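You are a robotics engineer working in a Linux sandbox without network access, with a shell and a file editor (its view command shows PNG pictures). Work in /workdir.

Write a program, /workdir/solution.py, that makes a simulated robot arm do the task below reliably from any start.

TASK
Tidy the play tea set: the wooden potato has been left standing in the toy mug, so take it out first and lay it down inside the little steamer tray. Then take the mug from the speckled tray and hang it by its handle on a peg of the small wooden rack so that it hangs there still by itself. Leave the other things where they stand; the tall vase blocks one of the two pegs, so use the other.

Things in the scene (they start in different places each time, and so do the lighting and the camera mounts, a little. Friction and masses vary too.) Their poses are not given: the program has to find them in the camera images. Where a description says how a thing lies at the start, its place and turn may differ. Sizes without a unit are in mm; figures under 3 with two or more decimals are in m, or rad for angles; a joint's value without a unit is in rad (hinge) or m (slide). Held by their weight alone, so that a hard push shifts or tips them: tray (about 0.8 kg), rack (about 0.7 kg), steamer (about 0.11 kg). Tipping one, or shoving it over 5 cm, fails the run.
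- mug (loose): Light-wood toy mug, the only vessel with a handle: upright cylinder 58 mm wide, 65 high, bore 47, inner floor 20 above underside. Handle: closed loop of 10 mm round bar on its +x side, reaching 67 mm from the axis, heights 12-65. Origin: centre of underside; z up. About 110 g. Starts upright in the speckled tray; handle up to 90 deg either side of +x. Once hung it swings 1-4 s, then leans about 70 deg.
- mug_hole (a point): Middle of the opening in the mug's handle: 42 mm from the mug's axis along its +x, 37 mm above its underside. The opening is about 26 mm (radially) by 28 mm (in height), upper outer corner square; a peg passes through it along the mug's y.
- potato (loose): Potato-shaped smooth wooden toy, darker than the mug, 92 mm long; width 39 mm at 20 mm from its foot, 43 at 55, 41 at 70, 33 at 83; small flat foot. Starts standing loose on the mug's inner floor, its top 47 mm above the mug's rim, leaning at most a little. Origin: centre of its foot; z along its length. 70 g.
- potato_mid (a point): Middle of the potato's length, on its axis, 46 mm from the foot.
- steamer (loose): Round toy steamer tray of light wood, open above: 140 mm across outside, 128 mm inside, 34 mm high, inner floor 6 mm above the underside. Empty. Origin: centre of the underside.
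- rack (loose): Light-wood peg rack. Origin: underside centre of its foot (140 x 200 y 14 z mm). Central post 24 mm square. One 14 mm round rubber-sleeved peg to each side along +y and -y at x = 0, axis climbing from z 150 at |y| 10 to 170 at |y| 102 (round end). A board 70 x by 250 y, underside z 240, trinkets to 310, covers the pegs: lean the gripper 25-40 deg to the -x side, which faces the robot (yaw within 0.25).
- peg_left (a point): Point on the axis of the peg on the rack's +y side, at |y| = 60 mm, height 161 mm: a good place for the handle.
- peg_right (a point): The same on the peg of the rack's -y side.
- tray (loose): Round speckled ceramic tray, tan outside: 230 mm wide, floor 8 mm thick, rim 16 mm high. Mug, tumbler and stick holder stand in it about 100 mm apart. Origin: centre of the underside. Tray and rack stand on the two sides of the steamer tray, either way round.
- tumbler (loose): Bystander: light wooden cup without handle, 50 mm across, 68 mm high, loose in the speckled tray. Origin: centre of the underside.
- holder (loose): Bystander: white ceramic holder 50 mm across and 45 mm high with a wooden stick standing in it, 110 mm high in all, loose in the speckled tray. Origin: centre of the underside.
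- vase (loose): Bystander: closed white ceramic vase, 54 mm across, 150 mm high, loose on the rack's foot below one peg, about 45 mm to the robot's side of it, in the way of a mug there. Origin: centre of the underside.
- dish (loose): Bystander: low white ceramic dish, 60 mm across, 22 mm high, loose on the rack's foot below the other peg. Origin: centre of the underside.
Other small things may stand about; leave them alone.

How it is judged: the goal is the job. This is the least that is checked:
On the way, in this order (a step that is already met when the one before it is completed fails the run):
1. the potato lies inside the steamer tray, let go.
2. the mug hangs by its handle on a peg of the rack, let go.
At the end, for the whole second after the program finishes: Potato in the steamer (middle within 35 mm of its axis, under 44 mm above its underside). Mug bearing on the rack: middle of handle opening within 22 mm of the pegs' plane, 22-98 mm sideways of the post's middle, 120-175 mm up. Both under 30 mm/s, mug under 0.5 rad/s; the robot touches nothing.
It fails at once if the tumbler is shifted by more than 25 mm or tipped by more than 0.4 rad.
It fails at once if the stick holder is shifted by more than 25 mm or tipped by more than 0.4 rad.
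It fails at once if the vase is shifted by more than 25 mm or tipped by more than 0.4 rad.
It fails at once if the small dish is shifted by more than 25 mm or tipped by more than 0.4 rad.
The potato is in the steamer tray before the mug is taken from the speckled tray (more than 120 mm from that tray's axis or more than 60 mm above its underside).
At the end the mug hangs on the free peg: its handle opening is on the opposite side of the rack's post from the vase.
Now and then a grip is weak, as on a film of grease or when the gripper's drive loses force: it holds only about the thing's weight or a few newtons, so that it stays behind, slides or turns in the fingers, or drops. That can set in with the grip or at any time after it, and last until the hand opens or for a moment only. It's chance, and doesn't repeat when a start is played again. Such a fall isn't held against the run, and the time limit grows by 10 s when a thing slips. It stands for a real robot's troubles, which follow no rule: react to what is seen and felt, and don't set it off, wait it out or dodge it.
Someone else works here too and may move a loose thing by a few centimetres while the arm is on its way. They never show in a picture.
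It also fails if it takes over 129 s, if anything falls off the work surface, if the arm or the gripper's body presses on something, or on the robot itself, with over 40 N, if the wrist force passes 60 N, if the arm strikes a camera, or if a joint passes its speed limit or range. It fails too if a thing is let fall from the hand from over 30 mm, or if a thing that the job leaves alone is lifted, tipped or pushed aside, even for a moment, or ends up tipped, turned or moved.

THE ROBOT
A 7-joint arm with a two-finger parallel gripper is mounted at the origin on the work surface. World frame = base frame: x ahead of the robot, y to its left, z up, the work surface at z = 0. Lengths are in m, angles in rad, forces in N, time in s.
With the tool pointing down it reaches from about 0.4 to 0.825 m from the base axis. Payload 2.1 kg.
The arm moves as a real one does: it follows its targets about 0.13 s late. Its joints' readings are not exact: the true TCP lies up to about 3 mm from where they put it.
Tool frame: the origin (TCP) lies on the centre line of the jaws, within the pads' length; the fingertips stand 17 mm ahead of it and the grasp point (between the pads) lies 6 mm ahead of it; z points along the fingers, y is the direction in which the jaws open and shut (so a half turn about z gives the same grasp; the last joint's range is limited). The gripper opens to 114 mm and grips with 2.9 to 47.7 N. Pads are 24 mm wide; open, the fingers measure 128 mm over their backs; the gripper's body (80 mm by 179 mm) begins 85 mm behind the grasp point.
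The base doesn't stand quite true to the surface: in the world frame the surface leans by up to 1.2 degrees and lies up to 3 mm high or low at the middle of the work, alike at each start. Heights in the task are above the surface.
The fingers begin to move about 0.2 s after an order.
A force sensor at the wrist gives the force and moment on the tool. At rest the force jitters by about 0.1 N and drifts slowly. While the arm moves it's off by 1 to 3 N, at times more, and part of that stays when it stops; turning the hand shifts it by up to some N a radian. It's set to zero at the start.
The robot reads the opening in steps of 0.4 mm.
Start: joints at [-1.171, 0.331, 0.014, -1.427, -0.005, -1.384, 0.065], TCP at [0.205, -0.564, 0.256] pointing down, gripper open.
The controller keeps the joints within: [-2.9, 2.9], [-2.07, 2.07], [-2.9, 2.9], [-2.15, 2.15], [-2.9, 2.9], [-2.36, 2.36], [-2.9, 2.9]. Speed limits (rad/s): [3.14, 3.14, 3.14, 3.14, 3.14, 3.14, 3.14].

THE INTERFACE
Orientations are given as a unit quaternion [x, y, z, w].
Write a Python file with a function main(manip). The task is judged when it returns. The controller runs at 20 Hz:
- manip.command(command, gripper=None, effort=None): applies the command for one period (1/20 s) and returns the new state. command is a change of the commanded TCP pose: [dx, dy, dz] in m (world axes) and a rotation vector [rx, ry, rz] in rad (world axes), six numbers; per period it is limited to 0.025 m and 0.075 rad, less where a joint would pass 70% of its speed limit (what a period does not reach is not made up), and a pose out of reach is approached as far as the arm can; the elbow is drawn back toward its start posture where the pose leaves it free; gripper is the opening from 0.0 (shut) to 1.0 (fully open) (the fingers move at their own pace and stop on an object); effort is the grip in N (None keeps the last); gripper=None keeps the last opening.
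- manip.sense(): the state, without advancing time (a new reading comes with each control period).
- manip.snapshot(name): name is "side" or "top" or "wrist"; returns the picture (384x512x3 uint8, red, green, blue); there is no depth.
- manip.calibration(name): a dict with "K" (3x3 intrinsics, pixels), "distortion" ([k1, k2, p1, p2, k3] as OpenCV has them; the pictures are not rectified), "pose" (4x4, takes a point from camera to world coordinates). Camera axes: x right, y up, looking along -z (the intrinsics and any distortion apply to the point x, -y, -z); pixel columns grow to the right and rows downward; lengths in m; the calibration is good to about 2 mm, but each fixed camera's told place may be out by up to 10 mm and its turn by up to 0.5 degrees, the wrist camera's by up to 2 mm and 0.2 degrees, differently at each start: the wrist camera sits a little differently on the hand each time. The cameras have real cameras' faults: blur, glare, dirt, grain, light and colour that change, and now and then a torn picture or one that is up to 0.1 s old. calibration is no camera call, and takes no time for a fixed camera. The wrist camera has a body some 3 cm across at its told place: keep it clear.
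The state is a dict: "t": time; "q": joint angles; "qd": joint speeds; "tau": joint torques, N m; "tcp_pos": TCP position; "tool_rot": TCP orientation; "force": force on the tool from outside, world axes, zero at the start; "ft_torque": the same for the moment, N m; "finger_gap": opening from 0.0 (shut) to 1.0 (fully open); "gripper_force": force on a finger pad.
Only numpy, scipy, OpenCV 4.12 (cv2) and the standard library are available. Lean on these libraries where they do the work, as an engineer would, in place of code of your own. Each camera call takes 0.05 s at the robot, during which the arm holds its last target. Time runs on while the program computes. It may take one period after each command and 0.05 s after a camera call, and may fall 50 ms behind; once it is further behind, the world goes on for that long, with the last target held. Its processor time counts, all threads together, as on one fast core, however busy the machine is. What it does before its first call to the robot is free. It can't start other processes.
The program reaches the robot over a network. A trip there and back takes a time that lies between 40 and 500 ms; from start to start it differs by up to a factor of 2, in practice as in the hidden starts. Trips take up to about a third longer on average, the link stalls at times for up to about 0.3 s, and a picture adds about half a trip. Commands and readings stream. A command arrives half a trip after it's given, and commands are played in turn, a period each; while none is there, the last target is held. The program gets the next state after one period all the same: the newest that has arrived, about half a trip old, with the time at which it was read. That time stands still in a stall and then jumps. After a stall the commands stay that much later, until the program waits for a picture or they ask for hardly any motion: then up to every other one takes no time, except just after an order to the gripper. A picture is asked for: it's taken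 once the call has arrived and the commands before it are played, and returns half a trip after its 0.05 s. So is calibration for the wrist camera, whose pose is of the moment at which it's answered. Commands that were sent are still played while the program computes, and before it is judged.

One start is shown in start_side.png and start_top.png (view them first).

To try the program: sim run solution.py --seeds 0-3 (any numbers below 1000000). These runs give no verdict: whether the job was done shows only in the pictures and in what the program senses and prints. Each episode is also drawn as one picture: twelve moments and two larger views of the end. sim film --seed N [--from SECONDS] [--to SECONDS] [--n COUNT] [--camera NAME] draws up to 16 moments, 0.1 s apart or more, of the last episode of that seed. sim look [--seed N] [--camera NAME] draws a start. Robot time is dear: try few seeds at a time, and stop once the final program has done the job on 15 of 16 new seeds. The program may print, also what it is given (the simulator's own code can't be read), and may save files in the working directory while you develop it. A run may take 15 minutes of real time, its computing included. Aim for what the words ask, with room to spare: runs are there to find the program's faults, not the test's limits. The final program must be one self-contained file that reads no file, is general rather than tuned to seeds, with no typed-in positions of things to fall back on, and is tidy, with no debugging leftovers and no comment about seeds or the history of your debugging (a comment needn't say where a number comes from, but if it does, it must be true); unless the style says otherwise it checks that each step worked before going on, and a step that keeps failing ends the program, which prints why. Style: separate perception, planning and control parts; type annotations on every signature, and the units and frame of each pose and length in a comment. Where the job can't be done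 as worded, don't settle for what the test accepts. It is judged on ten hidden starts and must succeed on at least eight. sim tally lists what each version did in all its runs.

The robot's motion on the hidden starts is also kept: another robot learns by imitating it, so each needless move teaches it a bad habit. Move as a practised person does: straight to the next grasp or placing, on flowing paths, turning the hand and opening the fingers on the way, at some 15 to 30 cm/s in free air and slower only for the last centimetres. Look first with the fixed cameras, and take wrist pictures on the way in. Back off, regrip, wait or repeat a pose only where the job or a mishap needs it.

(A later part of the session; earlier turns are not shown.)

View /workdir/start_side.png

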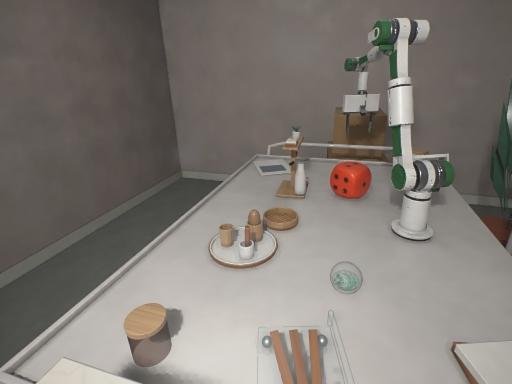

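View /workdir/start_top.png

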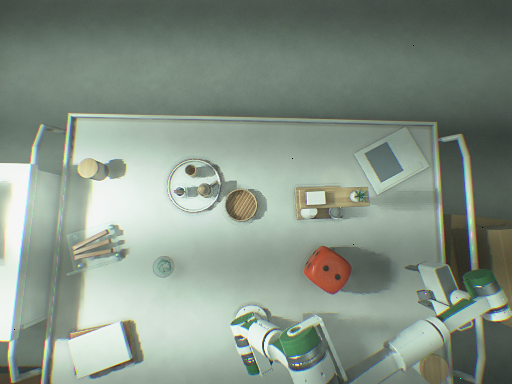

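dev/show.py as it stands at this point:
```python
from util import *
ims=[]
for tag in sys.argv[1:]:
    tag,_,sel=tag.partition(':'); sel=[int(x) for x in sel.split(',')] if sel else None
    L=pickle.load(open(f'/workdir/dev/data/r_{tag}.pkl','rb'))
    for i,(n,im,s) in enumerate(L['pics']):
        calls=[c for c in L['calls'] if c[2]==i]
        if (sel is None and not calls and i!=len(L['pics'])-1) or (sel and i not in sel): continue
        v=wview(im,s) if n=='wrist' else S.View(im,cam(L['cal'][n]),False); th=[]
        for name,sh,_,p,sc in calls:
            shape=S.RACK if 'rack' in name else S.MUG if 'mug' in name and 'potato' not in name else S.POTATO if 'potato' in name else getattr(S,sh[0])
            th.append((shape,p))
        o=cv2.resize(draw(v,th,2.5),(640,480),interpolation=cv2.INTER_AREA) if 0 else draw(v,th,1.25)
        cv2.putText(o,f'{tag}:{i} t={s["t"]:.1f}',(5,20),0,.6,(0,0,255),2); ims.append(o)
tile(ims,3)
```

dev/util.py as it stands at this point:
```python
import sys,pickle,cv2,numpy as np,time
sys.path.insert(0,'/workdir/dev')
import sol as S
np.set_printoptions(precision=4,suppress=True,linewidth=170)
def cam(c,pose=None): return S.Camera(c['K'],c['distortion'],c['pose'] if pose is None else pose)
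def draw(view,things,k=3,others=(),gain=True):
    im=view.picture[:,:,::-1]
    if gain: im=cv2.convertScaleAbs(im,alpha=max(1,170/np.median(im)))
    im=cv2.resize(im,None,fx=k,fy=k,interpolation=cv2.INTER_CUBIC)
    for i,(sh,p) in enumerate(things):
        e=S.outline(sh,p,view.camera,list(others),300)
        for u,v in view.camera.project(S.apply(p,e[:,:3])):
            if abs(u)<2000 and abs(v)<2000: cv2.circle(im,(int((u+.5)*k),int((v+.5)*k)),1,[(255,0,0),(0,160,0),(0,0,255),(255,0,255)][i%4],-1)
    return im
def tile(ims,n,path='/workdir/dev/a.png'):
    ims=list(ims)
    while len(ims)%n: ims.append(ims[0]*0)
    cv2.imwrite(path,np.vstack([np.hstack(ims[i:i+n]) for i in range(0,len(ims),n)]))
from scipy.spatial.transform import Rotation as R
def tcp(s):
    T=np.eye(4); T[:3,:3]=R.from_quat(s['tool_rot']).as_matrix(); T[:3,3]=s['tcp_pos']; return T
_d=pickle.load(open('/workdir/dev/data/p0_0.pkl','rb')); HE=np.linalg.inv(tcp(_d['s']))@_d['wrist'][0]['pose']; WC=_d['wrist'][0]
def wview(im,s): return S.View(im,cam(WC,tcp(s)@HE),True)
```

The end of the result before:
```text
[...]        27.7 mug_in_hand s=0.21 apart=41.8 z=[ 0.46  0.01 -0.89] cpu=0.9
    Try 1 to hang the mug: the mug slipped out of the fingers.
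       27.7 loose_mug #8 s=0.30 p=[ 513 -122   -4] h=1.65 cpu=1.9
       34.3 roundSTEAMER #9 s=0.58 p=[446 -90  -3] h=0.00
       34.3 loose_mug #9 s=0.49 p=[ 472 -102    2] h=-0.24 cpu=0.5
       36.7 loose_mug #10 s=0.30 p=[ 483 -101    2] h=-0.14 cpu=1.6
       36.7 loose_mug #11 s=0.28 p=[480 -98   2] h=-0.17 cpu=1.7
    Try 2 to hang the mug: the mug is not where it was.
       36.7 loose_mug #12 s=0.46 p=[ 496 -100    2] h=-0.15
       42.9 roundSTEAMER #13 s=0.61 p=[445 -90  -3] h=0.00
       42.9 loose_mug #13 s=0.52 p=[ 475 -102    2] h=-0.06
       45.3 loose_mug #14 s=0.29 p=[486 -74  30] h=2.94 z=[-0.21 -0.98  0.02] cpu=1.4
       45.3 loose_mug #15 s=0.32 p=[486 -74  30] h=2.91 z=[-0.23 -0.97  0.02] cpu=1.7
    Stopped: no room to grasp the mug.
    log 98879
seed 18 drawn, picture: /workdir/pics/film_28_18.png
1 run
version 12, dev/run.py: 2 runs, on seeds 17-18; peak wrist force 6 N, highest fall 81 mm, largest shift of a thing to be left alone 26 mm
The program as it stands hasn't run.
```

```bash
cd /workdir/dev; python3 show.py 51094:10,11,13,14,15 98879:2,3,9,10
```

View /workdir/dev/a.png

View /workdir/pics/film_27_17.png

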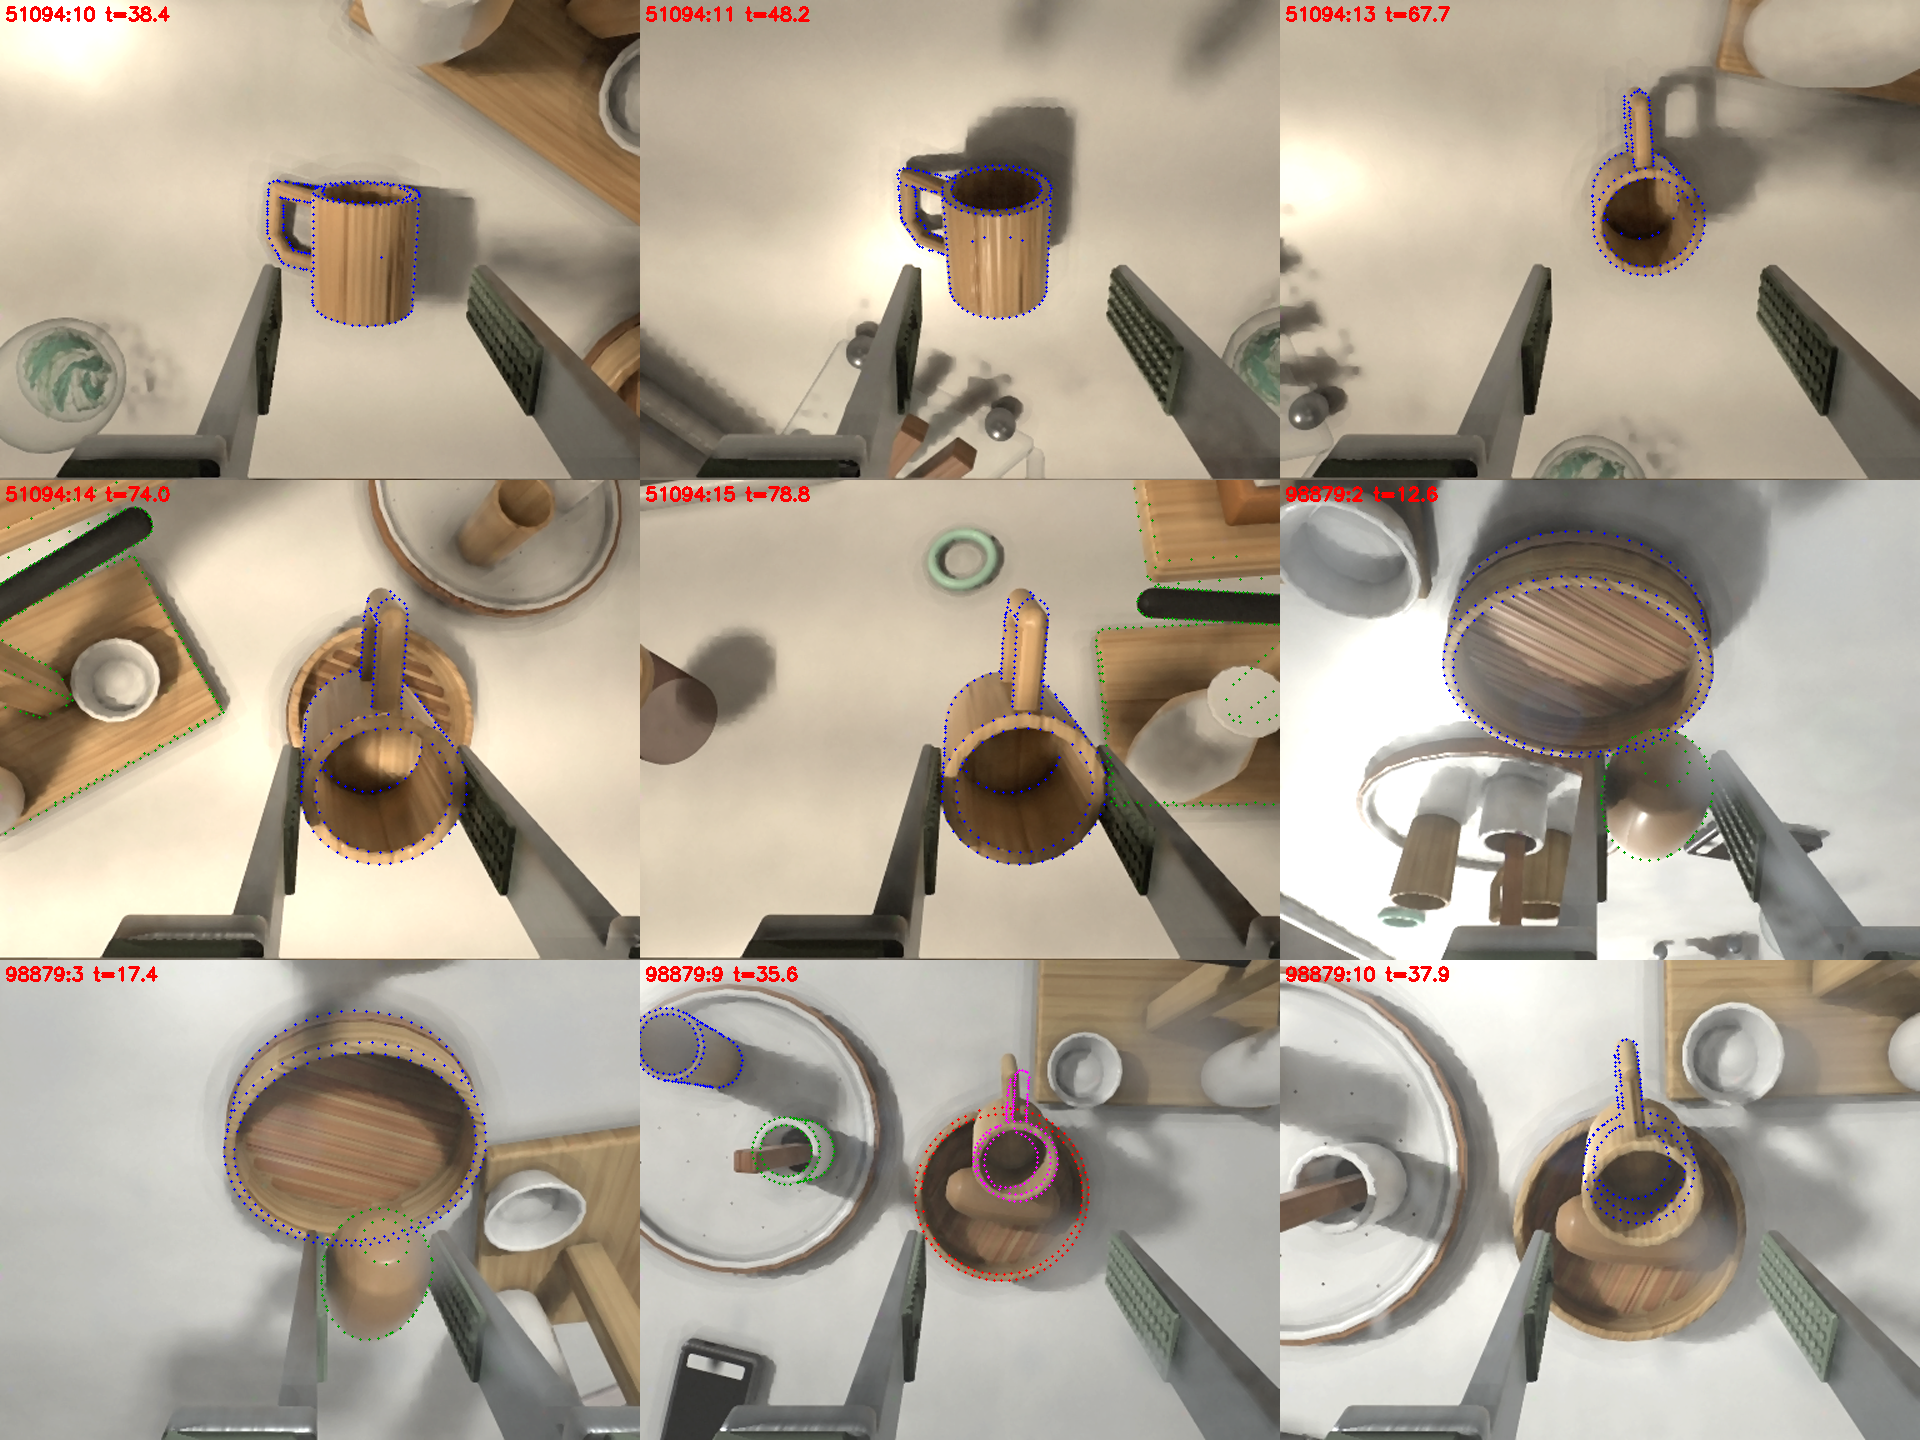

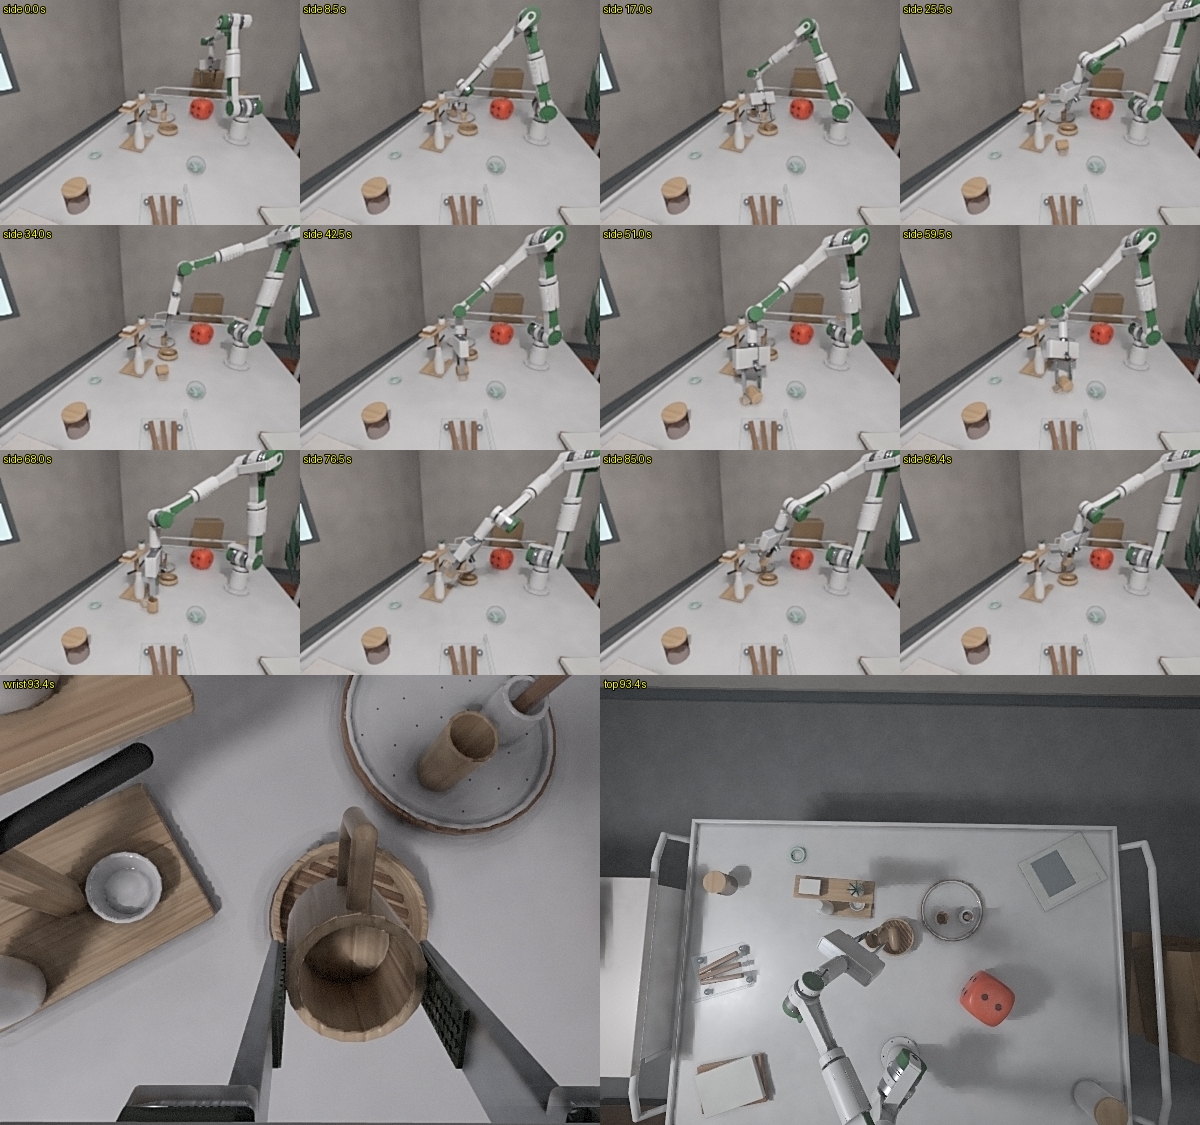

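```bash
cd /workdir; sim film --seed 17 --from 50.5 --to 57 --n 16 --camera wrist; cd dev; python3 - <<'E'
from util import *
import glob
for f in sorted(glob.glob('data/r_*.pkl')):
    L=pickle.load(open(f,'rb')); rs=[c for c in L['calls'] if c[0]=='find_rack']
    for c in rs[:2 if '51094' in f else 1]:
        n,im,s=L['pics'][c[2]]; v=wview(im,s); rack=c[3]; side=1 if S.apply(S.inverse(rack),s['tcp_pos'])[1]>0 else -1
        m=[k for k in L['calls'] if 'in_hand' in k[0] and k[2]==c[2]][0]; mp=tcp(s)@m[3] if m[0]=='find_in_hand' else m[3]
        oth=[(S.RACK,rack),(S.fingers(.058),tcp(s)),(S.MUG,mp)]; g=S.grid(.006,.006,.002)
        dish=S.ornaments(rack,side)[1]; vase=S.ornaments(rack,-side)[0]
        print(f[7:12],side,'dish',round(float(S.likeness(v,*dish,g,2,oth).max()),2),'vase',round(float(S.likeness(v,*vase,g,2,oth).max()),2))
L=pickle.load(open('data/r_51094.pkl','rb')); last=0
for s,c,g in L['states']:
    if g is not None and 36<s['t']<66: print(round(s['t'],2),S.row_of(tcp(s)).round(3),round(g,2))
E
```

View /workdir/pics/part_10_17.png

```text
picture: /workdir/pics/part_10_17.png
07209 -1 dish 0.45 vase 0.34
26477 -1 dish 0.81 vase 0.43
27022 -1 dish 0.79 vase 0.34
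32278 1 dish 0.78 vase 0.32
35541 1 dish 0.76 vase 0.26
36050 1 dish 0.89 vase 0.44
39295 -1 dish 0.88 vase 0.41
41073 1 dish 0.35 vase 0.19
43044 1 dish 0.87 vase 0.44
43109 1 dish 0.72 vase 0.27
51094 -1 dish 0.13 vase 0.25
51094 1 dish 0.43 vase 0.68
60491 -1 dish 0.52 vase 0.24
63341 1 dish 0.65 vase 0.31
66885 1 dish 0.74 vase 0.27
74829 1 dish 0.76 vase 0.26
75347 1 dish 0.9 vase 0.48
99075 -1 dish 0.79 vase 0.35
40.12 [ 0.432  0.24   0.123  0.529  0.175 -0.001] 0.65
41.48 [ 0.426  0.248  0.06   0.525  0.175 -0.   ] 0.0
44.88 [ 0.403  0.438  0.086 -0.731  0.173  0.002] 0.72
46.22 [ 0.404  0.441  0.056 -0.758  0.176 -0.001] 0.65
49.65 [ 0.413  0.417  0.123 -0.755  0.175  0.261] 0.65
50.93 [ 0.413  0.436  0.066 -0.696  0.175  0.261] 0.0
53.45 [ 0.382  0.364  0.09  -0.812  0.177  0.267] 0.72
54.87 [ 0.374  0.347  0.057 -0.828  0.167  0.271] 0.65
57.8 [ 0.381  0.326  0.122 -0.828  0.175  0.261] 0.65
59.33 [ 0.385  0.34   0.061 -0.805  0.284  0.519] 0.0
63.26 [ 0.42   0.367  0.082 -0.812  0.008 -1.01 ] 0.72
64.52 [ 0.422  0.368  0.056 -0.809  0.005 -1.038] 0.72
```

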